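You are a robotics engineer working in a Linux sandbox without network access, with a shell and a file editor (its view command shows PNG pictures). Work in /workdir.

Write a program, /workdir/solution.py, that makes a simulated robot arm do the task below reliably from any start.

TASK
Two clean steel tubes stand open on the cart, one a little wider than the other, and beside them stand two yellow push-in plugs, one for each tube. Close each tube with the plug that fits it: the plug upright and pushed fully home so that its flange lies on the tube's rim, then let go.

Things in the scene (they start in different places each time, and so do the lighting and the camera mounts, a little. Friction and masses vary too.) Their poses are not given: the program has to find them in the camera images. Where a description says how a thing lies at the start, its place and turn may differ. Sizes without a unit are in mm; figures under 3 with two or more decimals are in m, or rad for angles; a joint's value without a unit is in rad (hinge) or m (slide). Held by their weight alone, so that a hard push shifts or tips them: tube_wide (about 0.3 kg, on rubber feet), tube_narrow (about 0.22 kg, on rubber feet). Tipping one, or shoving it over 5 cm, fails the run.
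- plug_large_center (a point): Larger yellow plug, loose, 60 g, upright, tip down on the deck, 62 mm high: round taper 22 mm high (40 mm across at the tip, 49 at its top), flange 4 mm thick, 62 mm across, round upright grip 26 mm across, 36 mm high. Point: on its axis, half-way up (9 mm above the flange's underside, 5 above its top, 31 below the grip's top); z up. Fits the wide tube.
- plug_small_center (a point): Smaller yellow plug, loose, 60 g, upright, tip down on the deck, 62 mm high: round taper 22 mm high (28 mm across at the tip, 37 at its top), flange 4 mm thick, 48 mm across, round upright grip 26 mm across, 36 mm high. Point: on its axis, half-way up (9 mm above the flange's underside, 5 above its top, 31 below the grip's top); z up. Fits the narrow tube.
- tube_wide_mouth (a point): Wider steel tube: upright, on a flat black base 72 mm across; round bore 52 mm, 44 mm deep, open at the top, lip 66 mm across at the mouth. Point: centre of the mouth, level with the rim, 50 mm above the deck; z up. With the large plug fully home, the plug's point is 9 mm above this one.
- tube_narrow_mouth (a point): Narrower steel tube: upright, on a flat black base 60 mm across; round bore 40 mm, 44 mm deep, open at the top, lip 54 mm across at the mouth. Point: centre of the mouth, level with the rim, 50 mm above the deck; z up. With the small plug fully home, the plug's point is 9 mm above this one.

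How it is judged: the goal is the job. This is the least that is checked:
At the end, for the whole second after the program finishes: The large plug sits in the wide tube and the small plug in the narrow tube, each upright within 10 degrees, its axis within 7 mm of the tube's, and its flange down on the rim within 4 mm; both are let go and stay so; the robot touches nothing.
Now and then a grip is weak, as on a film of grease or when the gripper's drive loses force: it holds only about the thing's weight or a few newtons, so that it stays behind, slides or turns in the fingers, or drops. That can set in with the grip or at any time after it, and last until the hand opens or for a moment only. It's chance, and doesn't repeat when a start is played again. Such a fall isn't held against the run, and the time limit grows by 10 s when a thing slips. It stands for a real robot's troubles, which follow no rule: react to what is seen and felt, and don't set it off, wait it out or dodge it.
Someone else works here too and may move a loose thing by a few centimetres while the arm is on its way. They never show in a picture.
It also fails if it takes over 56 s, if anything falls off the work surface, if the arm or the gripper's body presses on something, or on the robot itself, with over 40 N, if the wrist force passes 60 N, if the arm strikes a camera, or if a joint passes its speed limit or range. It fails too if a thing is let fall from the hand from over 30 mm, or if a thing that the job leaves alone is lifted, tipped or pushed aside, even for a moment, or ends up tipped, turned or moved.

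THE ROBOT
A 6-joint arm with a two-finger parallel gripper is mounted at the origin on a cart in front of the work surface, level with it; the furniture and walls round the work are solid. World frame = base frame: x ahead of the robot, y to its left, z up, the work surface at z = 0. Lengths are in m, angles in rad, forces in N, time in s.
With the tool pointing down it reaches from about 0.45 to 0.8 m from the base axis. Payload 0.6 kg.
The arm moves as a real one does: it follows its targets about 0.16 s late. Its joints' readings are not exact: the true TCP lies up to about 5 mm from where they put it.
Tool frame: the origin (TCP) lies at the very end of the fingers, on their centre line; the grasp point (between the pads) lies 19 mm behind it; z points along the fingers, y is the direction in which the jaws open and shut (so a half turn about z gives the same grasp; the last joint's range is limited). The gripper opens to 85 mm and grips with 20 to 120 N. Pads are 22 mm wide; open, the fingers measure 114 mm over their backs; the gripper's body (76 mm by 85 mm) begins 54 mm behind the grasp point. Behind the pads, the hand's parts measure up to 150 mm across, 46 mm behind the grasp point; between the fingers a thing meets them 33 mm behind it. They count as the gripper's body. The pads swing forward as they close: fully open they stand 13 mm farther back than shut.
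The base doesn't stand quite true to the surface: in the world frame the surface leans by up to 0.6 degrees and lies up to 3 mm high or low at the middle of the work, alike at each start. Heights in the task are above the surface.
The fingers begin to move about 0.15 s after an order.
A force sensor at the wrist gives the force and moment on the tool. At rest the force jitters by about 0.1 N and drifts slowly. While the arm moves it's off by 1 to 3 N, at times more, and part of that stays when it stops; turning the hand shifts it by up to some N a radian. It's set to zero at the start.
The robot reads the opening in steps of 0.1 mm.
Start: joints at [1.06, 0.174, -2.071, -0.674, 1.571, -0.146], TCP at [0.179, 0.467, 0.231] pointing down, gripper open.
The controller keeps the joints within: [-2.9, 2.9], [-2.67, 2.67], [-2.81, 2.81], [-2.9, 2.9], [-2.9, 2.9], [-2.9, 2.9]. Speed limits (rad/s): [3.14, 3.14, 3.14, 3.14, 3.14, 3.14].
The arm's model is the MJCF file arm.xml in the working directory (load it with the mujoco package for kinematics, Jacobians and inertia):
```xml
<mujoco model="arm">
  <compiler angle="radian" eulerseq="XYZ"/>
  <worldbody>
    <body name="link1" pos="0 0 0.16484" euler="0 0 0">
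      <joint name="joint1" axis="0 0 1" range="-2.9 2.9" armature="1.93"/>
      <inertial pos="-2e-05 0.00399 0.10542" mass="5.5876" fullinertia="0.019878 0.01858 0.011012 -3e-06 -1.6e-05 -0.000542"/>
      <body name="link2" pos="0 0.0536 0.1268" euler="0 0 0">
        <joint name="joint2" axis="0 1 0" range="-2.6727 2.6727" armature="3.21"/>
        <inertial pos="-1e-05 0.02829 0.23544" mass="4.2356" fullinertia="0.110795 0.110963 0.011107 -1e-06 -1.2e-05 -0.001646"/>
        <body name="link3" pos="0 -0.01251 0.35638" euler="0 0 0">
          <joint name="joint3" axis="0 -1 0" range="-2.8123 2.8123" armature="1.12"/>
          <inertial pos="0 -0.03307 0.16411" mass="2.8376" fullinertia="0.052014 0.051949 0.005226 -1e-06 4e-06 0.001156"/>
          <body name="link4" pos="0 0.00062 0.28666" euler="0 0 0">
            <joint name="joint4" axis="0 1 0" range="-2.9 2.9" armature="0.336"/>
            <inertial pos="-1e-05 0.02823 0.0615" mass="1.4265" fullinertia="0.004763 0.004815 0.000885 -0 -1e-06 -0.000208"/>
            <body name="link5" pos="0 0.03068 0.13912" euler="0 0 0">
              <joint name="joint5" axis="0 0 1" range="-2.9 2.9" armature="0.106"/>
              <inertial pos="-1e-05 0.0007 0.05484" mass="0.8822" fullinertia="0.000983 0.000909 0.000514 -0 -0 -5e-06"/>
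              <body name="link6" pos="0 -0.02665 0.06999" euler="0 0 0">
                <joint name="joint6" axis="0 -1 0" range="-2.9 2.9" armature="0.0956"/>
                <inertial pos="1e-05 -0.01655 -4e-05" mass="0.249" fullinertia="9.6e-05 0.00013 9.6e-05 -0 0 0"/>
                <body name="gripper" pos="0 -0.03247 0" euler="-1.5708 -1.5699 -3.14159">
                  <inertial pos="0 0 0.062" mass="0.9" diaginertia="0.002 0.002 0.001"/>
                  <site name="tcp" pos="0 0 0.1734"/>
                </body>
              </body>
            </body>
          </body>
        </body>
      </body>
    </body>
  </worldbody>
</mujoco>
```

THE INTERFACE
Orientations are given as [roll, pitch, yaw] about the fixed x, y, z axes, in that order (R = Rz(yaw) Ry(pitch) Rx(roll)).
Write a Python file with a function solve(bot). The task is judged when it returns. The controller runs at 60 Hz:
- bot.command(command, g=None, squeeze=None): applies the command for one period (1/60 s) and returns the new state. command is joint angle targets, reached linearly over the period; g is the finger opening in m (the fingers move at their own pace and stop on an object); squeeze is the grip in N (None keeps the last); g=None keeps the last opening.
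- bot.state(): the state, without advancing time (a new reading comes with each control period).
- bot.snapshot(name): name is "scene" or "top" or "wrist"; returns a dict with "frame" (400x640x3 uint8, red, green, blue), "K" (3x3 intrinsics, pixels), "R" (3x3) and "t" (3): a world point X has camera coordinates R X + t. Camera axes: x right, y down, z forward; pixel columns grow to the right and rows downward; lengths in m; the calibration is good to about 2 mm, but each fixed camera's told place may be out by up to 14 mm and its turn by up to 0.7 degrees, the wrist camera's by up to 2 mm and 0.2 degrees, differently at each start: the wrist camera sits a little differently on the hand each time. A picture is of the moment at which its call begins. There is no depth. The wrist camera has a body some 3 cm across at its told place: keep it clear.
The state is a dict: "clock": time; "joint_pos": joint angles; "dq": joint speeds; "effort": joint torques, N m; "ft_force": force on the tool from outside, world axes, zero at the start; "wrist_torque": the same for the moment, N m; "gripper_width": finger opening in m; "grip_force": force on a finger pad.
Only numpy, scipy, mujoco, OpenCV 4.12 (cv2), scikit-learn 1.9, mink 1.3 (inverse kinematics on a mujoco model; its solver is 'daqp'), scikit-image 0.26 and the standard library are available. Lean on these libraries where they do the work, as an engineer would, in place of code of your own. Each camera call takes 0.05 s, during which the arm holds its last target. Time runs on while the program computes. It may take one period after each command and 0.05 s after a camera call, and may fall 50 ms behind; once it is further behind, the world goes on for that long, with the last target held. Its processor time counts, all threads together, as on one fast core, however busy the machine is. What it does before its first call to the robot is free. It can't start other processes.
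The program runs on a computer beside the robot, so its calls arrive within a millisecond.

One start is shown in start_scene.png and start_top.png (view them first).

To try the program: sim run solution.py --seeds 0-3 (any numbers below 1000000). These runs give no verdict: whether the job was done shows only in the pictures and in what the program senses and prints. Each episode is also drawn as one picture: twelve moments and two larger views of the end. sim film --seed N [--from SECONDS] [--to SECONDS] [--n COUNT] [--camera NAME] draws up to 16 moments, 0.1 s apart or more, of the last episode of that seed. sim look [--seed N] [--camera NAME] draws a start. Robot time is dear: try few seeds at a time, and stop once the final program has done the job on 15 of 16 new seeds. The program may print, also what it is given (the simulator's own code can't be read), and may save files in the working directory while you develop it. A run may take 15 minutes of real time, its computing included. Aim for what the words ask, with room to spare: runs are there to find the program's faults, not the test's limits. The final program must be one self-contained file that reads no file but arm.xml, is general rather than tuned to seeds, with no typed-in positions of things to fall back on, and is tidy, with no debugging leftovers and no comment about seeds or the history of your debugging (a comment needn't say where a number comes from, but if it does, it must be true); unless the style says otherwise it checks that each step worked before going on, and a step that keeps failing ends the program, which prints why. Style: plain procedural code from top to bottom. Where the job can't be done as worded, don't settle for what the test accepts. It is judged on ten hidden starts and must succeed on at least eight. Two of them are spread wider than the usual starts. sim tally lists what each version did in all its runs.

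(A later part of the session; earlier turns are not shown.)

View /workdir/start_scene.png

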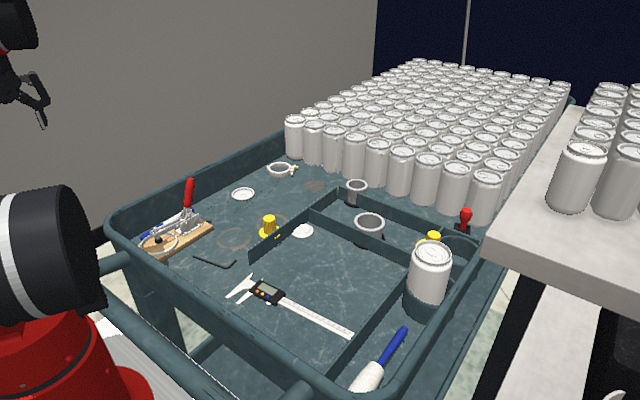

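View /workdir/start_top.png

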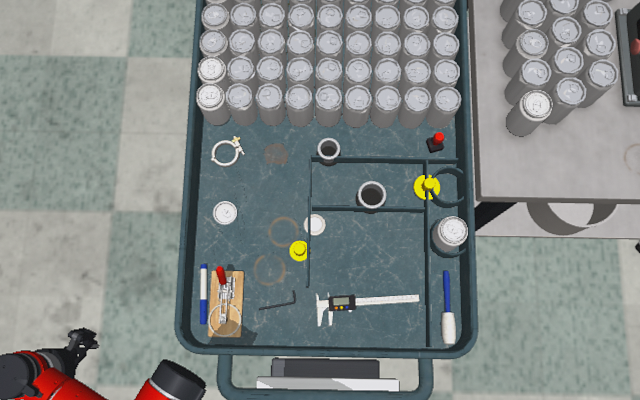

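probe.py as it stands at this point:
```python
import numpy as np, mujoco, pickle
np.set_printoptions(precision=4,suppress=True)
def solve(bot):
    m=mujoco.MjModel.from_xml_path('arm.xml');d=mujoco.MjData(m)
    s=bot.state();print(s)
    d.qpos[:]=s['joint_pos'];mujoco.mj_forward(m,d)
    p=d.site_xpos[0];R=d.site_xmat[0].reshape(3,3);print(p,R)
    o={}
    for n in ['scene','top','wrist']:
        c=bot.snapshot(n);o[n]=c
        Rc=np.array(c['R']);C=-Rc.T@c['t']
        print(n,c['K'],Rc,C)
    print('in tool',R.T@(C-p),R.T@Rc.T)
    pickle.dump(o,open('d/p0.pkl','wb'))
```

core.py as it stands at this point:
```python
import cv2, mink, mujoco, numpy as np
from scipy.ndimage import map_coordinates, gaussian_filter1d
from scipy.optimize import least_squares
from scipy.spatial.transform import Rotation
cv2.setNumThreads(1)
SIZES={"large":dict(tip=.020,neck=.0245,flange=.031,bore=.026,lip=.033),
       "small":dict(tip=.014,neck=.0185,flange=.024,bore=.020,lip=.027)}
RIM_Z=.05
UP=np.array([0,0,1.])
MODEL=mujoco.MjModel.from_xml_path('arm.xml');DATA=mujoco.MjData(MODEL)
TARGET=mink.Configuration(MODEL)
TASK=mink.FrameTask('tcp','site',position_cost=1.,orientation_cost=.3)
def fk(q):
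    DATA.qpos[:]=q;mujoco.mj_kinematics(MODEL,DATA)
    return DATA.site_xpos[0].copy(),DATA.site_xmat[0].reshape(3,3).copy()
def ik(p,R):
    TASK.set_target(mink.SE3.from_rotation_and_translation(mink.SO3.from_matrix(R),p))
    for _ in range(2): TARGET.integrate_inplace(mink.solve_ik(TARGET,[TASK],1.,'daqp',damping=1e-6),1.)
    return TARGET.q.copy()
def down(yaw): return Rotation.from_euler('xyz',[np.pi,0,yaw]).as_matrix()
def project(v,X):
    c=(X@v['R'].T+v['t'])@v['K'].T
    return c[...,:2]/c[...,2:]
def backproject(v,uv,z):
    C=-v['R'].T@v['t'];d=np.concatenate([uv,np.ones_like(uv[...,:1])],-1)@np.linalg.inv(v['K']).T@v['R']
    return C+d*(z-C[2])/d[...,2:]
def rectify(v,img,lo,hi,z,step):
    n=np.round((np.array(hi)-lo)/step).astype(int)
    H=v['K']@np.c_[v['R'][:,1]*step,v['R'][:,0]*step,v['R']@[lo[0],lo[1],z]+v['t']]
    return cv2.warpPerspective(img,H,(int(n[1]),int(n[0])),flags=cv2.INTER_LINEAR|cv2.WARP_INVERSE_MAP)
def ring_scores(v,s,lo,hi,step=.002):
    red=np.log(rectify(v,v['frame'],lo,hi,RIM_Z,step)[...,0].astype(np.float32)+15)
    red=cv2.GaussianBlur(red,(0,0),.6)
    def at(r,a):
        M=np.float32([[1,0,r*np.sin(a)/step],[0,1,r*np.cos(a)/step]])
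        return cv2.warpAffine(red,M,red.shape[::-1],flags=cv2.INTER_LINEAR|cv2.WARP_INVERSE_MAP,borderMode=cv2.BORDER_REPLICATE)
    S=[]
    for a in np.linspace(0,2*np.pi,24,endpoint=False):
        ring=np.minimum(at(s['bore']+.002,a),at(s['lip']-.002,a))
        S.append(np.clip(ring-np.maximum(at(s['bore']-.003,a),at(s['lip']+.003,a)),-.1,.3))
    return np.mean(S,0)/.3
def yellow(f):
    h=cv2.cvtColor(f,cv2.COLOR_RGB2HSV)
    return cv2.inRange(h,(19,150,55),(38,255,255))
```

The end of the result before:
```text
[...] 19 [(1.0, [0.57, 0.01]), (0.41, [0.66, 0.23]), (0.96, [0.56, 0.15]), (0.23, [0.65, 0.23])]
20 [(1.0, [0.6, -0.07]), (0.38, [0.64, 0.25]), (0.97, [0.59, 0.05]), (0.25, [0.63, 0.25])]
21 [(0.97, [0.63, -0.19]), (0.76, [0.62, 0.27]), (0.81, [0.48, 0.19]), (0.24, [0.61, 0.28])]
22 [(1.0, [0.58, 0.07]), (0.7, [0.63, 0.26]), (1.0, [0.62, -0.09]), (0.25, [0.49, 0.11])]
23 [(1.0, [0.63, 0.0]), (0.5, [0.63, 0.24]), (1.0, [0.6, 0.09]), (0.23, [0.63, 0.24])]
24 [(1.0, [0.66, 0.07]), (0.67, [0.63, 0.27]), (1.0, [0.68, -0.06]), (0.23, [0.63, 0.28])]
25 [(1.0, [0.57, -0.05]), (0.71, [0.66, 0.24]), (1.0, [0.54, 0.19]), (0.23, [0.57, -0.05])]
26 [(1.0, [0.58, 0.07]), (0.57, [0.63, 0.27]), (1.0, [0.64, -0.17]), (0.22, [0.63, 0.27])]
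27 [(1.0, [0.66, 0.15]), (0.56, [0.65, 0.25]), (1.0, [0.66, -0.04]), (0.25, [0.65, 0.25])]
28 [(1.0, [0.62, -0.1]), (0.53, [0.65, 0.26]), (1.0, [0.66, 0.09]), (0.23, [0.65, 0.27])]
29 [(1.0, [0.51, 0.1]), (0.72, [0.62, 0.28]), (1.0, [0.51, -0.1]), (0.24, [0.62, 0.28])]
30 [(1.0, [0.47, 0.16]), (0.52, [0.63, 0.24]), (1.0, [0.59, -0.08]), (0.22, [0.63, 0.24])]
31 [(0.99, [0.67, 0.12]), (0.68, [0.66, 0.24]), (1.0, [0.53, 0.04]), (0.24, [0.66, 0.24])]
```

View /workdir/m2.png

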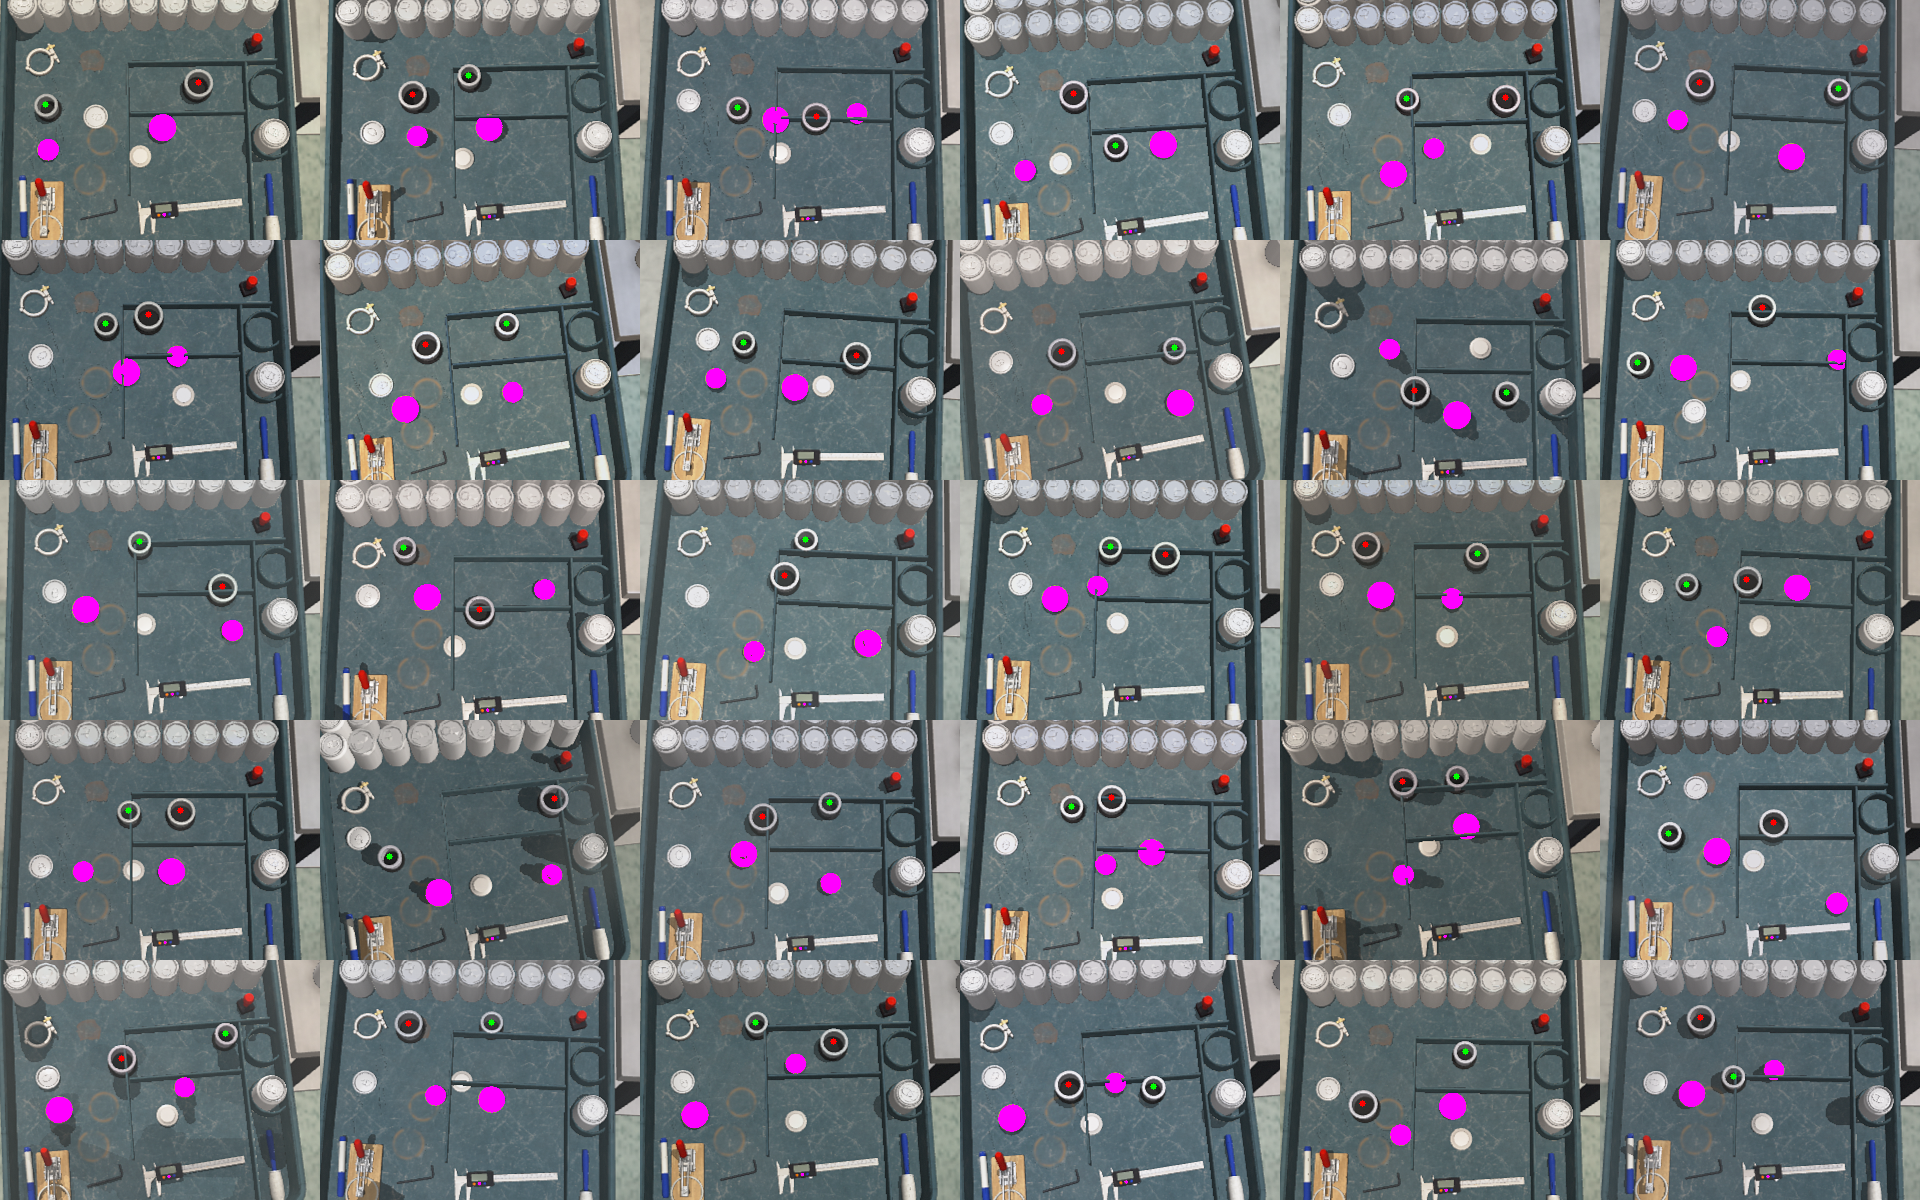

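```bash
cd /workdir; cat >> core.py <<'E'
ANG=np.linspace(0,2*np.pi,72,endpoint=False);CIRCLE=np.c_[np.cos(ANG),np.sin(ANG)]
def plug_dist(v,s,c,axis,px):
    u=np.cross(axis,[.6,.8,0] if abs(axis[2])>.7 else UP);u/=np.linalg.norm(u);ring=CIRCLE@np.array([u,np.cross(axis,u)])
    h=np.array([-.022,0,0,.004,.004,.04]);r=np.array([s['tip'],s['neck'],s['flange'],s['flange'],.013,.013])
    q=project(v,c+h[:,None,None]*axis+r[:,None,None]*ring).reshape(3,-1,2)
    sup=(q@CIRCLE.T).max(1)
    return ((px@CIRCLE.T)[None]-sup[:,None]).max(2).min(0)
def blobs(v,minarea):
    m=yellow(v['frame']);n,l=cv2.connectedComponents(cv2.dilate(m,np.ones((7,7),np.uint8)));out=[]
    for i in range(1,n):
        b=((l==i)&(m>0)).astype(np.uint8)
        if b.sum()>minarea: out.append(np.vstack(cv2.findContours(b,cv2.RETR_EXTERNAL,cv2.CHAIN_APPROX_NONE)[0])[:,0].astype(float))
    return out
E
cat core.py > probe.py; cat >> probe.py <<'E'
import pickle,time
np.set_printoptions(precision=4,suppress=True)
def move(bot,p,R,T,g=None):
    p0,R0=fk(TARGET.q);w=Rotation.from_matrix(R@R0.T).as_rotvec();n=int(T*60)
    for i in range(1,n+1):
        u=i/n;u=u**3*(10-15*u+6*u*u)
        bot.command(ik(p0+u*(p-p0),Rotation.from_rotvec(u*w).as_matrix()@R0),g)
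def hold(bot,T,g=None,sq=None):
    for i in range(int(T*60)): s=bot.command(TARGET.q,g,sq)
    return s
def solve(bot):
    L=[]
    def snap(n,tag):
        s=bot.state();v=bot.snapshot(n);v['s']=s;v['tag']=tag;L.append(v);p,R=fk(s['joint_pos'])
        if n=='wrist':print(tag,round(s['clock'],2),'tcp',p,'err',p-fk(TARGET.q)[0],'cam',R.T@(-v['R'].T@v['t']-p),Rotation.from_matrix(R.T@v['R'].T).as_rotvec(),s['gripper_width'],s['grip_force'],s['ft_force'])
        return v
    TARGET.update(bot.state()['joint_pos'])
    v=snap('top','top');snap('scene','scene')
    lo=np.array([.33,-.32]);hi=np.array([.8,.32])
    B=sorted([cv2.minEnclosingCircle(b.astype(np.float32)) for b in blobs(v,100)],key=lambda c:-c[1])
    P=[backproject(v,np.array(b[0]),.026) for b in B]
    T=[lo+.002*np.array(np.unravel_index((S:=ring_scores(v,s,lo,hi)).argmax(),S.shape)) for s in SIZES.values()]
    R=down(np.radians(60))
    for s,p,t in zip(SIZES.values(),P,T):
        move(bot,np.r_[t,.16],R,2);hold(bot,.4);snap('wrist','tubehigh')
        move(bot,np.r_[p[:2],.16],R,1.3);hold(bot,.4);snap('wrist','plughigh')
        move(bot,np.r_[p[:2],.085],R,.8,.065);hold(bot,.4);w=snap('wrist','plug')
        b=min(blobs(w,500),key=lambda b:np.linalg.norm(b.mean(0)-project(w,p)))
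        c=least_squares(lambda c:plug_dist(w,s,c,UP,b)+.5,p,loss='cauchy',x_scale=.001).x;print('plug',p,c)
        move(bot,np.r_[c[:2],.08],R,.5);move(bot,np.r_[c[:2],.033],R,1);hold(bot,.4);snap('wrist','low')
        print([(round(x['gripper_width'],4),round(x['grip_force']),x['ft_force'].round(1).tolist()) for x in [hold(bot,.1,0,50) for _ in range(10)]]);snap('wrist','shut')
        move(bot,np.r_[c[:2],.14],R,1);hold(bot,.4);snap('wrist','lift')
        move(bot,np.r_[t-.05*R[:2,0],.14],R,1.3);move(bot,np.r_[t-.05*R[:2,0],.11],R,.5);hold(bot,.4);w=snap('wrist','tubeside')
        S=cv2.GaussianBlur(ring_scores(w,s,t-.08,t+.08,.001),(0,0),1.5);t2=t-.08+.001*np.array(np.unravel_index(S.argmax(),S.shape));print('tube',t,t2,S.max())
        move(bot,np.r_[t2,.10],R,.8);hold(bot,.4);snap('wrist','over');f0=bot.state()['ft_force'];o=[]
        for i,z in enumerate(np.arange(.1,.05,-.02/60)):
            x=bot.command(ik(np.r_[t2,z],R));f=x['ft_force']-f0
            if i%15==0 or f[2]>2:print('  ',round(z,4),fk(x['joint_pos'])[0],f.round(1))
            if np.linalg.norm(f)>12:break
        print([hold(bot,.05)['ft_force'].round(1).tolist() for _ in range(6)]);snap('wrist','in')
        hold(bot,.7,.06);move(bot,np.r_[t2,.14],R,1);hold(bot,.4);snap('wrist','done')
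    pickle.dump(L,open(f'd/r{int(P[0][0]*1e4)}.pkl','wb'))
E
sim run probe.py --seeds 3; sim run probe.py --seeds 20; ls d pics | grep -v look
cat > mo.py <<'E'
import pickle,cv2,numpy as np,sys
I=[]
for f in sys.argv[1:]:
  for v in pickle.load(open(f,'rb')):
    if v['tag'] in('top','scene','plughigh','shut'):continue
    i=v['frame'][60:400,200:520,::-1].copy();cv2.putText(i,v['tag'],(5,15),0,.5,(0,0,255));I.append(cv2.resize(i,None,fx=.78,fy=.78))
cv2.imwrite('m.png',np.vstack([np.hstack(I[k:k+8]) for k in range(0,len(I),8)]))
E
python mo.py d/r*.pkl
```

View /workdir/m.png

```text
seed 3: stopped at 5.55 s: the program stopped with an error, or used up its computing time (5.55 s)
  peaks (forces smoothed over 0.04 s; joint_speed as a share of its limit): {'wrist_N': 1.04, 'joint_speed': 0.44}; upsets: ['plug_large was moved 25 mm at 1.3 s']
  printed:
    Traceback (most recent call last):
      File "/workdir/probe.py", line 85, in solve
        b=min(blobs(w,500),key=lambda b:np.linalg.norm(b.mean(0)-project(w,p)))
    ValueError: min() iterable argument is empty
    tubehigh 2.5 tcp [ 0.5358 -0.0556  0.1601] err [-0.0002  0.0004  0.0001] cam [ 0.0806 -0.0243 -0.1425] [-0.2495 -0.2495  1.5562] 0.08541 0.0 [-0.2608 -0.4869 -0.7185]
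    plughigh 4.25 tcp [0.5314 0.0378 0.16  ] err [-0.0001 -0.0002  0.    ] cam [ 0.0806 -0.0243 -0.1425] [-0.2495 -0.2495  1.5562] 0.08541 0.0 [-0.174   0.1669 -0.451 ]
    plug 5.5 tcp [0.5318 0.038  0.0856] err [0.0004 0.     0.0006] cam [ 0.0806 -0.0243 -0.1425] [-0.2495 -0.2495  1.5562] 0.065052 0.0 [-0.0632 -0.17   -0.7578]
seed 3 drawn, picture: /workdir/pics/film_2_3.png
1 run
seed 20: stopped at 5.55 s: the program stopped with an error, or used up its computing time (5.55 s)
  peaks (forces smoothed over 0.04 s; joint_speed as a share of its limit): {'wrist_N': 1.35, 'joint_speed': 0.57}; upsets: ['plug_large was moved 26 mm at 1.1 s']
  printed:
    Traceback (most recent call last):
      File "/workdir/probe.py", line 85, in solve
        b=min(blobs(w,500),key=lambda b:np.linalg.norm(b.mean(0)-project(w,p)))
    ValueError: min() iterable argument is empty
    tubehigh 2.5 tcp [ 0.6037 -0.2235  0.1599] err [-0.0003  0.0005 -0.0001] cam [ 0.0806 -0.0243 -0.1425] [-0.2495 -0.2495  1.5562] 0.08541 0.0 [0.0106 0.1004 0.2598]
    plughigh 4.25 tcp [0.4192 0.0671 0.1603] err [ 0.0005 -0.0004  0.0003] cam [ 0.0806 -0.0243 -0.1425] [-0.2495 -0.2495  1.5562] 0.08541 0.0 [0.7304 0.0216 0.1913]
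    plug 5.5 tcp [0.4193 0.0675 0.0856] err [ 0.0005 -0.      0.0006] cam [ 0.0806 -0.0243 -0.1425] [-0.2495 -0.2495  1.5562] 0.065052 0.0 [0.2681 0.1897 0.633 ]
seed 20 drawn, picture: /workdir/pics/film_3_20.png
1 run
d:
p0.pkl

pics:
film_2_3.png
film_3_20.png
Traceback (most recent call last):
  File "/workdir/mo.py", line 4, in <module>
    for v in pickle.load(open(f,'rb')):
                         ~~~~^^^^^^^^
FileNotFoundError: [Errno 2] No such file or directory: 'd/r*.pkl'
```

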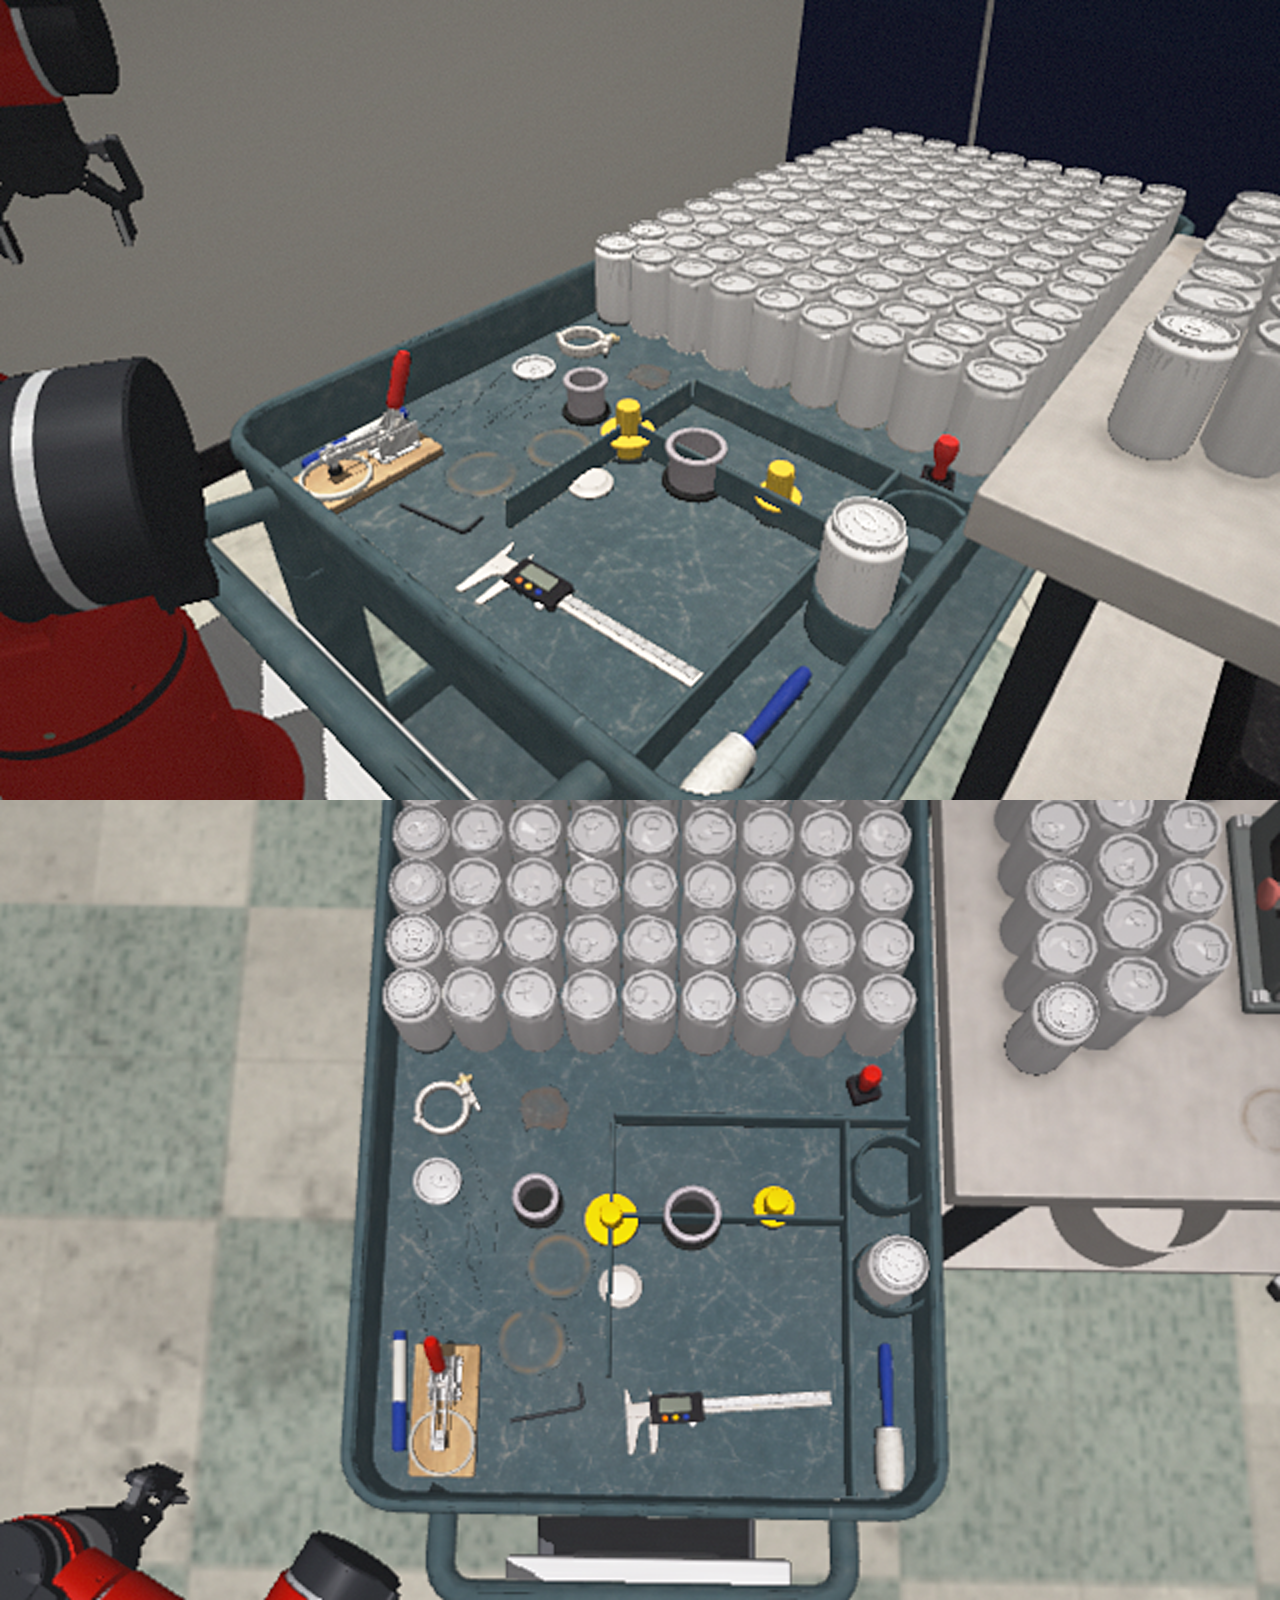

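```bash
cd /workdir; sim film --seed 20 --from 2.5 --to 5.5 --n 4 --camera wrist; python -c "
import cv2
h=cv2.cvtColor(cv2.imread('pics/look_7.png'),cv2.COLOR_BGR2HSV)
for p in [(267,615),(260,605),(245,592),(243,572),(248,518),(290,435)]:print(h[p])"; cp $(ls -t pics/* | head -1) m.png
```

View /workdir/m.png

```text
picture: /workdir/pics/part_0_20.png
[ 25 125 250]
[ 23 139 150]
[ 23 141 155]
[ 23 139 141]
[ 18  74 217]
[ 18  73 217]
```

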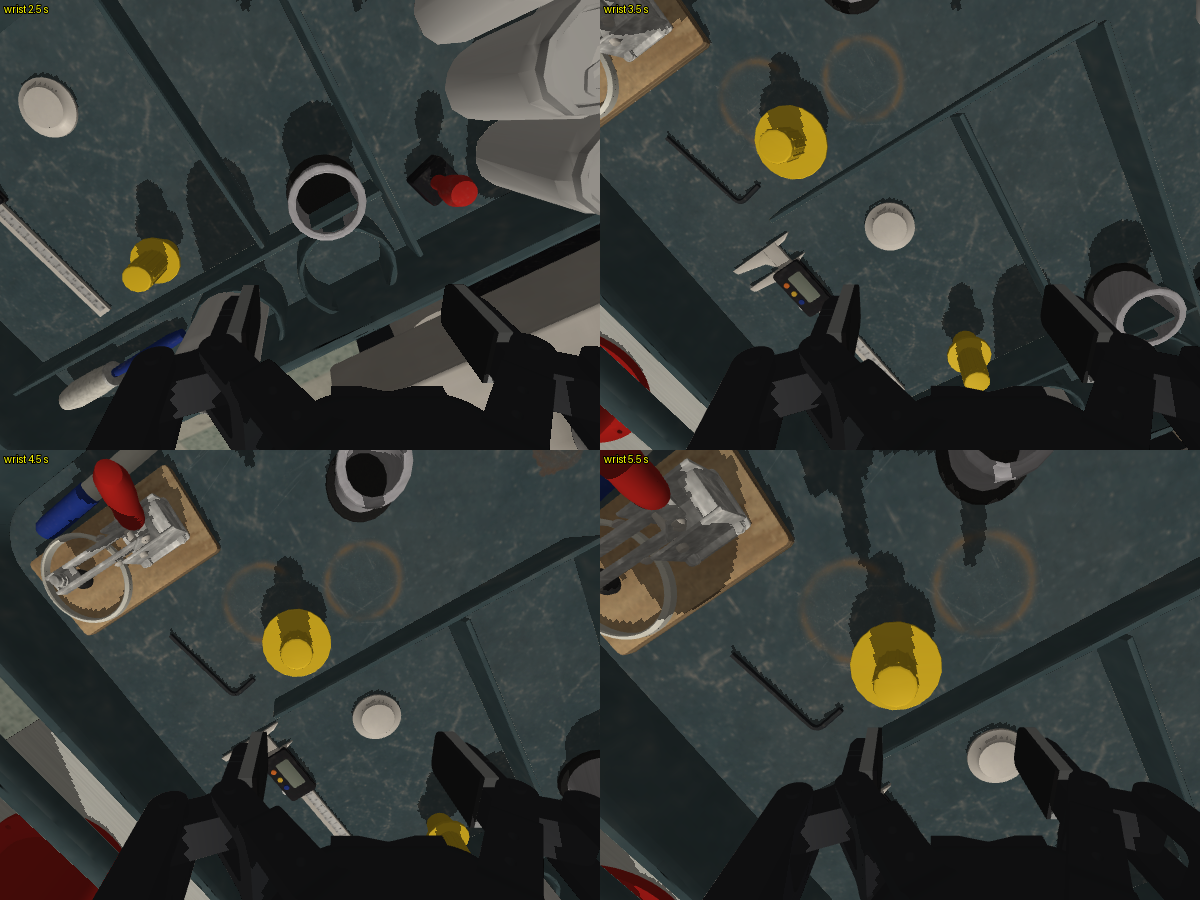

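```bash
cd /workdir; sed -i 's/(19,150,55),(38,255,255)/(19,95,55),(38,255,255)/' core.py probe.py; sim run probe.py --seeds 3; sim run probe.py --seeds 20;python mo.py d/r*.pkl
```

View /workdir/m.png

```text
seed 3: ran (37.57 s)
  peaks (forces smoothed over 0.04 s; joint_speed as a share of its limit): {'wrist_N': 33.38, 'joint_speed': 0.44}; upsets: ['plug_large was moved 25 mm at 1.3 s']
  printed:
    tubehigh 2.5 tcp [ 0.5358 -0.0556  0.1601] err [-0.0002  0.0004  0.0001] cam [ 0.0806 -0.0243 -0.1425] [-0.2495 -0.2495  1.5562] 0.08541 0.0 [-0.2608 -0.4869 -0.7185]
    plughigh 4.25 tcp [0.5313 0.038  0.16  ] err [-0.     -0.0002  0.    ] cam [ 0.0806 -0.0243 -0.1425] [-0.2495 -0.2495  1.5562] 0.08541 0.0 [-0.1682  0.1714 -0.4692]
    plug 5.5 tcp [0.5317 0.0382 0.0856] err [0.0004 0.     0.0006] cam [ 0.0806 -0.0243 -0.1425] [-0.2495 -0.2495  1.5562] 0.065052 0.0 [-0.0684 -0.1705 -0.7638]
    plug [0.5313 0.0382 0.026 ] [0.5228 0.0717 0.0187]
    low 7.45 tcp [0.523  0.0717 0.0332] err [0.0001 0.     0.0002] cam [ 0.0806 -0.0243 -0.1425] [-0.2495 -0.2495  1.5562] 0.065052 0.0 [-0.0223 -0.4452 -0.339 ]
    [(0.0651, 0, [-0.1, -0.7, -0.3]), (0.0592, 0, [0.0, -0.6, -0.5]), (0.0443, 0, [0.1, -0.8, -0.7]), (0.0292, 0, [-0.1, -0.5, -0.5]), (0.0246, 49, [-0.0, 0.1, 1.3]), (0.0246, 49, [0.0, -0.4, 0.2]), (0.0246, 49, [-0.1, -0.3, 0.3]), (0.0246, 49, [-0.2, -0.4, 0.4]), (0.0246, 49, [-0.2, -0.4, 0.4]), (0.0246, 49, [-0.3, -0.5, 0.3])]
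    shut 8.5 tcp [0.5231 0.0717 0.0332] err [0.0003 0.     0.0002] cam [ 0.0806 -0.0243 -0.1425] [-0.2495 -0.2495  1.5562] 0.024569999999999998 49.080880880355835 [-0.3304 -0.5161  0.2781]
    lift 9.95 tcp [0.5224 0.0717 0.1394] err [-0.0004  0.     -0.0006] cam [ 0.0806 -0.0243 -0.1425] [-0.2495 -0.2495  1.5562] 0.024569999999999998 49.027177691459656 [ 0.0334 -0.4266 -0.9246]
    tubeside 12.2 tcp [ 0.5113 -0.0994  0.1104] err [ 0.0003 -0.0001  0.0004] cam [ 0.0806 -0.0243 -0.1425] [-0.2495 -0.2495  1.5562] 0.024569999999999998 49.02737617492676 [-0.2223 -0.1694 -1.3135]
    tube [ 0.536 -0.056] [ 0.54  -0.044] 0.6152496
    over 13.45 tcp [ 0.54   -0.0443  0.1001] err [-0.     -0.0003  0.0001] cam [ 0.0806 -0.0243 -0.1425] [-0.2495 -0.2495  1.5562] 0.024569999999999998 49.028552770614624 [-0.2015 -0.3667 -1.3521]
       0.1 [ 0.54   -0.0442  0.1001] [-0.1 -0.1  0.3]
       0.095 [ 0.5402 -0.0441  0.098 ] [-0.7 -0.3  0.6]
       0.09 [ 0.5402 -0.044   0.0931] [0.1 0.3 0.5]
       0.085 [ 0.5401 -0.044   0.0881] [-0.4  0.3  0.1]
       0.08 [ 0.5401 -0.044   0.0831] [-0.3  0.2  0.3]
       0.075 [ 0.5401 -0.044   0.0781] [-0.6  0.1  0. ]
       0.07 [ 0.5401 -0.044   0.0731] [-0.5 -0.3  0.1]
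       0.065 [ 0.5401 -0.044   0.0681] [-0.1  0.   0.6]
       0.06 [ 0.5401 -0.044   0.0631] [0.5 0.1 0.1]
       0.058 [ 0.5403 -0.044   0.0614] [-0.9  0.8  5.5]
       0.0577 [ 0.5405 -0.0441  0.0614] [-0.7  0.4  4.2]
       0.0573 [ 0.5409 -0.0442  0.0614] [-0.2  0.6  5.9]
       0.057 [ 0.5412 -0.0442  0.0614] [-1.1  0.9  9.4]
       0.0567 [ 0.5414 -0.0442  0.0614] [-1.7  0.8  9.9]
       0.0563 [ 0.5416 -0.0443  0.0613] [-1.9  0.7 11.1]
       0.056 [ 0.5418 -0.0443  0.0613] [-2.7  0.6 12.8]
    [[-8.0, 1.4, 19.8], [-13.9, 1.8, 27.2], [-14.0, 1.6, 27.4], [-12.9, 1.7, 27.8], [-14.0, 1.6, 29.0], [-14.4, 1.7, 29.4]]
    in 16.02 tcp [ 0.5432 -0.0445  0.0612] err [ 0.0032 -0.0005  0.0052] cam [ 0.0806 -0.0243 -0.1425] [-0.2495 -0.2495  1.5562] 0.024569999999999998 52.61292815208435 [-14.377    1.676   29.3872]
    done 18.17 tcp [ 0.5397 -0.0438  0.1395] err [-0.0003  0.0002 -0.0005] cam [ 0.0806 -0.0243 -0.1425] [-0.2495 -0.2495  1.5562] 0.060021 0.0 [ 0.4354 -0.3194 -0.4167]
    tubehigh 20.62 tcp [0.552  0.1258 0.16  ] err [ 0.     -0.0002 -0.    ] cam [ 0.0806 -0.0243 -0.1425] [-0.2495 -0.2495  1.5562] 0.060021 0.0 [-0.3017 -0.2974 -0.7904]
    plughigh 22.37 tcp [ 0.5506 -0.1507  0.16  ] err [0.0001 0.0006 0.    ] cam [ 0.0806 -0.0243 -0.1425] [-0.2495 -0.2495  1.5562] 0.060021 0.0 [ 0.2076 -0.0759 -0.4982]
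    plug 23.62 tcp [ 0.5509 -0.1515  0.0856] err [ 0.0003 -0.0002  0.0006] cam [ 0.0806 -0.0243 -0.1425] [-0.2495 -0.2495  1.5562] 0.065052 0.0 [ 0.2472 -0.3306 -0.6855]
    plug [ 0.5505 -0.1513  0.026 ] [ 0.5549 -0.1413  0.0173]
    low 25.57 tcp [ 0.555  -0.1413  0.0332] err [ 0.0001 -0.      0.0002] cam [ 0.0806 -0.0243 -0.1425] [-0.2495 -0.2495  1.5562] 0.065052 0.0 [ 0.0638 -0.0214 -0.5571]
    [(0.0651, 0, [0.2, -0.4, -0.3]), (0.0592, 0, [0.1, -0.3, -0.7]), (0.0443, 0, [0.0, -0.1, -0.3]), (0.0292, 0, [-0.0, -0.3, -0.5]), (0.0246, 50, [-0.1, 0.1, 1.5]), (0.0246, 49, [0.3, 0.1, -0.8]), (0.0246, 49, [0.3, 0.0, 0.0]), (0.0246, 49, [0.2, 0.1, -0.5]), (0.0246, 49, [-0.0, 0.1, -0.2]), (0.0246, 49, [0.0, 0.1, -0.1])]
    shut 26.62 tcp [ 0.5552 -0.1413  0.0332] err [ 0.0002 -0.0001  0.0002] cam [ 0.0806 -0.0243 -0.1425] [-0.2495 -0.2495  1.5562] 0.024569999999999998 49.2272812128067 [ 0.0447  0.1417 -0.0788]
    lift 28.07 tcp [ 0.5546 -0.1411  0.1394] err [-0.0003  0.0002 -0.0006] cam [ 0.0806 -0.0243 -0.1425] [-0.2495 -0.2495  1.5562] 0.024569999999999998 49.19835090637207 [-0.1195 -0.9254 -1.1631]
    tubeside 30.32 tcp [0.5272 0.0827 0.1104] err [ 0.0002 -0.      0.0004] cam [ 0.0806 -0.0243 -0.1425] [-0.2495 -0.2495  1.5562] 0.024569999999999998 49.152472615242004 [ 0.0659 -0.6778 -0.6182]
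    tube [0.552 0.126] [0.557 0.139] 0.7130116
    over 31.57 tcp [0.557  0.1387 0.1001] err [-0.     -0.0003  0.0001] cam [ 0.0806 -0.0244 -0.1425] [-0.2495 -0.2495  1.5562] 0.024569999999999998 49.152697920799255 [-0.0567 -0.3072 -1.1323]
       0.1 [0.557  0.1387 0.1   ] [ 0.1  0.2 -0.2]
       0.095 [0.5571 0.1389 0.0979] [-0.   0.  -0.1]
       0.09 [0.5572 0.139  0.0931] [-0.  -0.4  0.3]
       0.085 [0.5571 0.139  0.0881] [-0.2 -0.3 -0.1]
       0.08 [0.5571 0.139  0.0831] [ 0.2 -0.3  0.3]
       0.075 [0.5571 0.139  0.0781] [ 0.2 -0.2 -0.1]
       0.07 [0.5571 0.139  0.0731] [0.1 0.3 0.5]
       0.065 [0.5571 0.139  0.0681] [-0.1 -0.3 -0.1]
       0.06 [0.5571 0.139  0.0631] [-0.1  0.4 -0.3]
       0.0593 [0.5572 0.139  0.0626] [-1.7 -0.3  5.2]
       0.059 [0.5575 0.139  0.0626] [-0.9  0.1  2. ]
       0.0587 [0.5578 0.1391 0.0626] [-0.4  0.2  2.9]
       0.0583 [0.558  0.1391 0.0626] [-2.  -0.1  7.8]
       0.058 [0.5582 0.1391 0.0626] [-2.9 -0.3  8.3]
       0.0577 [0.5584 0.1391 0.0626] [-3.9 -1.1 10.2]
       0.0573 [0.5586 0.1392 0.0625] [-5.1 -1.3 12.8]
    [[-9.0, -1.6, 17.9], [-10.1, -1.5, 19.4], [-11.9, -2.2, 23.1], [-13.1, -2.4, 25.3], [-13.9, -2.7, 25.9], [-14.0, -2.8, 26.4]]
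    in 34.07 tcp [0.56   0.1396 0.0625] err [0.003  0.0006 0.0052] cam [ 0.0806 -0.0243 -0.1425] [-0.2495 -0.2495  1.5562] 0.024569999999999998 52.47173309326172 [-14.003   -2.7576  26.3724]
    done 36.22 tcp [0.5568 0.139  0.1395] err [-0.0002 -0.     -0.0005] cam [ 0.0806 -0.0243 -0.1425] [-0.2495 -0.2495  1.5562] 0.060021 0.0 [-0.212  -0.1233 -0.7973]
seed 3 drawn, picture: /workdir/pics/film_4_3.png
1 run
seed 20: ran (37.63 s)
  peaks (forces smoothed over 0.04 s; joint_speed as a share of its limit): {'wrist_N': 26.16, 'joint_speed': 0.57}; upsets: ['plug_large was moved 26 mm at 1.1 s']
  printed:
    tubehigh 2.5 tcp [ 0.6037 -0.2235  0.1599] err [-0.0003  0.0005 -0.0001] cam [ 0.0806 -0.0243 -0.1425] [-0.2495 -0.2495  1.5562] 0.08541 0.0 [0.0106 0.1004 0.2598]
    plughigh 4.25 tcp [0.4197 0.0673 0.1603] err [ 0.0005 -0.0004  0.0003] cam [ 0.0806 -0.0243 -0.1425] [-0.2495 -0.2495  1.5562] 0.08541 0.0 [0.7552 0.0127 0.1891]
    plug 5.5 tcp [0.4198 0.0677 0.0856] err [ 0.0005 -0.      0.0006] cam [ 0.0806 -0.0243 -0.1425] [-0.2495 -0.2495  1.5562] 0.065052 0.0 [0.2595 0.1879 0.6243]
    plug [0.4193 0.0677 0.026 ] [0.4053 0.0971 0.0206]
    low 7.45 tcp [0.4055 0.0971 0.0332] err [ 0.0002 -0.      0.0002] cam [ 0.0806 -0.0243 -0.1425] [-0.2495 -0.2495  1.5562] 0.065052 0.0 [ 0.1926 -0.077   0.4733]
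    [(0.0651, 0, [0.4, -0.0, 0.3]), (0.0592, 0, [0.3, 0.2, 0.0]), (0.0443, 0, [0.2, 0.0, 0.1]), (0.0292, 0, [0.3, 0.1, 0.2]), (0.0246, 49, [0.3, 0.5, 1.6]), (0.0246, 49, [0.2, 0.2, 1.9]), (0.0246, 49, [0.4, 0.3, 1.6]), (0.0246, 49, [0.1, 0.3, 1.8]), (0.0246, 49, [0.0, 0.0, 1.8]), (0.0246, 49, [0.0, 0.2, 1.7])]
    shut 8.5 tcp [0.4056 0.0971 0.0333] err [ 0.0003 -0.      0.0003] cam [ 0.0806 -0.0243 -0.1425] [-0.2495 -0.2495  1.5562] 0.024569999999999998 49.3166846036911 [0.0241 0.1725 1.7199]
    lift 9.95 tcp [0.4046 0.0971 0.1393] err [-0.0007 -0.0001 -0.0007] cam [ 0.0806 -0.0243 -0.1425] [-0.2495 -0.2495  1.5562] 0.024569999999999998 49.17340815067291 [ 0.4421 -0.0124 -0.5852]
    tubeside 12.2 tcp [ 0.5792 -0.2674  0.1105] err [ 0.0002 -0.0001  0.0005] cam [ 0.0806 -0.0243 -0.1425] [-0.2495 -0.2495  1.5562] 0.024569999999999998 49.12192761898041 [ 0.0301 -0.0034 -0.3806]
    tube [ 0.604 -0.224] [ 0.609 -0.209] 0.5360799
    over 13.45 tcp [ 0.6089 -0.2095  0.1001] err [-0.0001 -0.0005  0.0001] cam [ 0.0806 -0.0243 -0.1425] [-0.2495 -0.2495  1.5562] 0.024569999999999998 49.121493101119995 [-0.007   0.3075 -0.4548]
       0.1 [ 0.6089 -0.2094  0.1001] [-0.2 -0.1 -0.1]
       0.095 [ 0.6093 -0.2093  0.0983] [ 0.  -0.5 -0.1]
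       0.09 [ 0.6092 -0.2091  0.0932] [-0.  -0.5 -0.4]
       0.085 [ 0.6091 -0.209   0.0881] [-0.3 -0.4 -0.1]
       0.08 [ 0.6091 -0.209   0.0831] [ 0.1 -0.1 -0. ]
       0.075 [ 0.609  -0.209   0.0781] [ 0.5 -0.3  0.1]
       0.07 [ 0.609  -0.209   0.0731] [ 0.2 -0.3  0.2]
       0.065 [ 0.609  -0.209   0.0681] [ 0.1 -0.5 -0. ]
       0.06 [ 0.609  -0.209   0.0631] [-0.2 -0.2  0.1]
       0.0573 [ 0.6092 -0.2091  0.0606] [-0.8  1.   4.5]
       0.0567 [ 0.6097 -0.2093  0.0607] [ 0.2 -0.1  2.4]
       0.0563 [ 0.6099 -0.2094  0.0606] [-1.2  0.6  6.9]
       0.056 [ 0.61   -0.2095  0.0606] [-0.8  0.6  6.1]
       0.0557 [ 0.6102 -0.2096  0.0606] [-1.2  0.3  7. ]
       0.0553 [ 0.6104 -0.2097  0.0606] [-1.7  0.3  9. ]
       0.055 [ 0.6106 -0.2098  0.0606] [-1.4  0.6  9.8]
       0.0547 [ 0.6108 -0.2099  0.0606] [-1.5  0.5 10.7]
       0.0543 [ 0.611  -0.21    0.0606] [-1.9  0.7 12.1]
    [[-4.1, 2.1, 16.2], [-8.3, 3.9, 21.4], [-8.4, 3.8, 21.7], [-8.4, 3.8, 22.7], [-9.5, 4.2, 23.6], [-9.9, 4.4, 24.0]]
    in 16.1 tcp [ 0.6122 -0.2105  0.0605] err [ 0.0032 -0.0015  0.0061] cam [ 0.0806 -0.0243 -0.1425] [-0.2495 -0.2495  1.5562] 0.024569999999999998 52.001824378967285 [-9.9154  4.3891 23.9994]
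    done 18.25 tcp [ 0.6088 -0.2088  0.1395] err [-0.0002  0.0002 -0.0005] cam [ 0.0806 -0.0243 -0.1425] [-0.2495 -0.2495  1.5562] 0.060021 0.0 [0.4819 0.0685 0.2154]
    tubehigh 20.7 tcp [0.5101 0.1677 0.1602] err [ 0.0001 -0.0003  0.0002] cam [ 0.0806 -0.0243 -0.1425] [-0.2495 -0.2495  1.5562] 0.060021 0.0 [ 0.3427 -0.3525  0.3869]
    plughigh 22.45 tcp [ 0.4311 -0.1954  0.1601] err [0.0001 0.0005 0.0001] cam [ 0.0806 -0.0243 -0.1425] [-0.2495 -0.2495  1.5562] 0.060021 0.0 [ 0.3597  0.2761 -0.2972]
    plug 23.7 tcp [ 0.4313 -0.1962  0.0855] err [ 0.0004 -0.0003  0.0005] cam [ 0.0806 -0.0243 -0.1425] [-0.2495 -0.2495  1.5562] 0.065052 0.0 [0.3651 0.3119 0.0541]
    plug [ 0.4309 -0.1959  0.026 ] [ 0.4375 -0.1831  0.019 ]
    low 25.65 tcp [ 0.4377 -0.1831  0.0333] err [ 0.0002 -0.0001  0.0003] cam [ 0.0806 -0.0243 -0.1425] [-0.2495 -0.2495  1.5562] 0.065052 0.0 [ 0.4419 -0.0882 -0.0969]
    [(0.0651, 0, [0.4, 0.1, 0.2]), (0.0592, 0, [0.7, 0.2, -0.0]), (0.0443, 0, [0.6, 0.0, -0.3]), (0.0292, 0, [0.5, -0.0, -0.3]), (0.0246, 49, [0.7, -0.1, 1.1]), (0.0246, 49, [0.3, 0.1, 1.4]), (0.0246, 49, [0.3, 0.0, 1.3]), (0.0246, 49, [0.6, 0.1, 1.2]), (0.0246, 49, [0.3, 0.2, 1.4]), (0.0246, 49, [0.5, 0.1, 1.3])]
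    shut 26.7 tcp [ 0.4377 -0.1832  0.0332] err [ 0.0002 -0.0001  0.0002] cam [ 0.0806 -0.0243 -0.1425] [-0.2495 -0.2495  1.5562] 0.024569999999999998 49.310240149497986 [0.515  0.1359 1.3142]
    lift 28.15 tcp [ 0.437  -0.1827  0.1393] err [-0.0005  0.0003 -0.0007] cam [ 0.0806 -0.0243 -0.1425] [-0.2495 -0.2495  1.5562] 0.024569999999999998 49.189213514328 [ 0.559   0.2902 -0.4303]
    tubeside 30.4 tcp [0.4853 0.1247 0.1105] err [ 0.0003 -0.      0.0005] cam [ 0.0806 -0.0243 -0.1425] [-0.2495 -0.2495  1.5562] 0.024569999999999998 49.13022816181183 [ 0.0326 -0.0993 -0.1665]
    tube [0.51  0.168] [0.519 0.184] 0.4893875
    over 31.65 tcp [0.5189 0.1837 0.1   ] err [-0.0001 -0.0003  0.    ] cam [ 0.0806 -0.0243 -0.1425] [-0.2495 -0.2495  1.5562] 0.024569999999999998 49.13010656833649 [ 0.8293 -0.1144 -0.5046]
       0.1 [0.519  0.1838 0.1   ] [ 0.2 -0.2 -0.2]
       0.095 [0.5191 0.184  0.0979] [-0.1  0.4 -0.1]
       0.09 [0.5192 0.1841 0.0931] [-0.5 -0.2 -0.1]
       0.085 [0.5191 0.184  0.0881] [-0.4  0.9 -0.7]
       0.08 [0.5191 0.184  0.0831] [-0.3  0.8 -0.2]
       0.075 [0.5191 0.184  0.0781] [-0.7  0.1 -0.9]
       0.07 [0.5191 0.184  0.0731] [-0.4  0.5 -0.1]
       0.065 [0.5191 0.184  0.0681] [-0.2  0.1  0.1]
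       0.06 [0.5191 0.184  0.0631] [-0.2 -0.1 -0. ]
       0.0597 [0.5191 0.184  0.0628] [-1.6 -0.9  4.2]
       0.0593 [0.5194 0.1841 0.0628] [-0.8 -0.7  3.5]
       0.059 [0.5197 0.1842 0.0628] [-0.6 -0.6  2.5]
       0.0587 [0.52   0.1842 0.0628] [-0.8 -0.6  5.2]
       0.0583 [0.5202 0.1843 0.0628] [-1.9 -1.   8.6]
       0.058 [0.5204 0.1844 0.0627] [-3.2 -0.9  9.8]
       0.0577 [0.5205 0.1844 0.0627] [-4.9 -1.3 12.4]
    [[-6.0, -2.1, 16.9], [-7.4, -2.3, 20.1], [-8.0, -2.5, 21.2], [-8.0, -2.5, 21.8], [-7.9, -2.4, 22.0], [-8.4, -2.7, 22.4]]
    in 34.13 tcp [0.5223 0.185  0.0626] err [0.0033 0.001  0.005 ] cam [ 0.0806 -0.0243 -0.1425] [-0.2495 -0.2495  1.5562] 0.024569999999999998 51.81039869785309 [-8.4195 -2.7438 22.3985]
    done 36.28 tcp [0.5187 0.184  0.1395] err [-0.0003  0.     -0.0005] cam [ 0.0806 -0.0243 -0.1425] [-0.2495 -0.2495  1.5562] 0.060021 0.0 [ 0.5512  0.3028 -0.1047]
seed 20 drawn, picture: /workdir/pics/film_5_20.png
1 run
```

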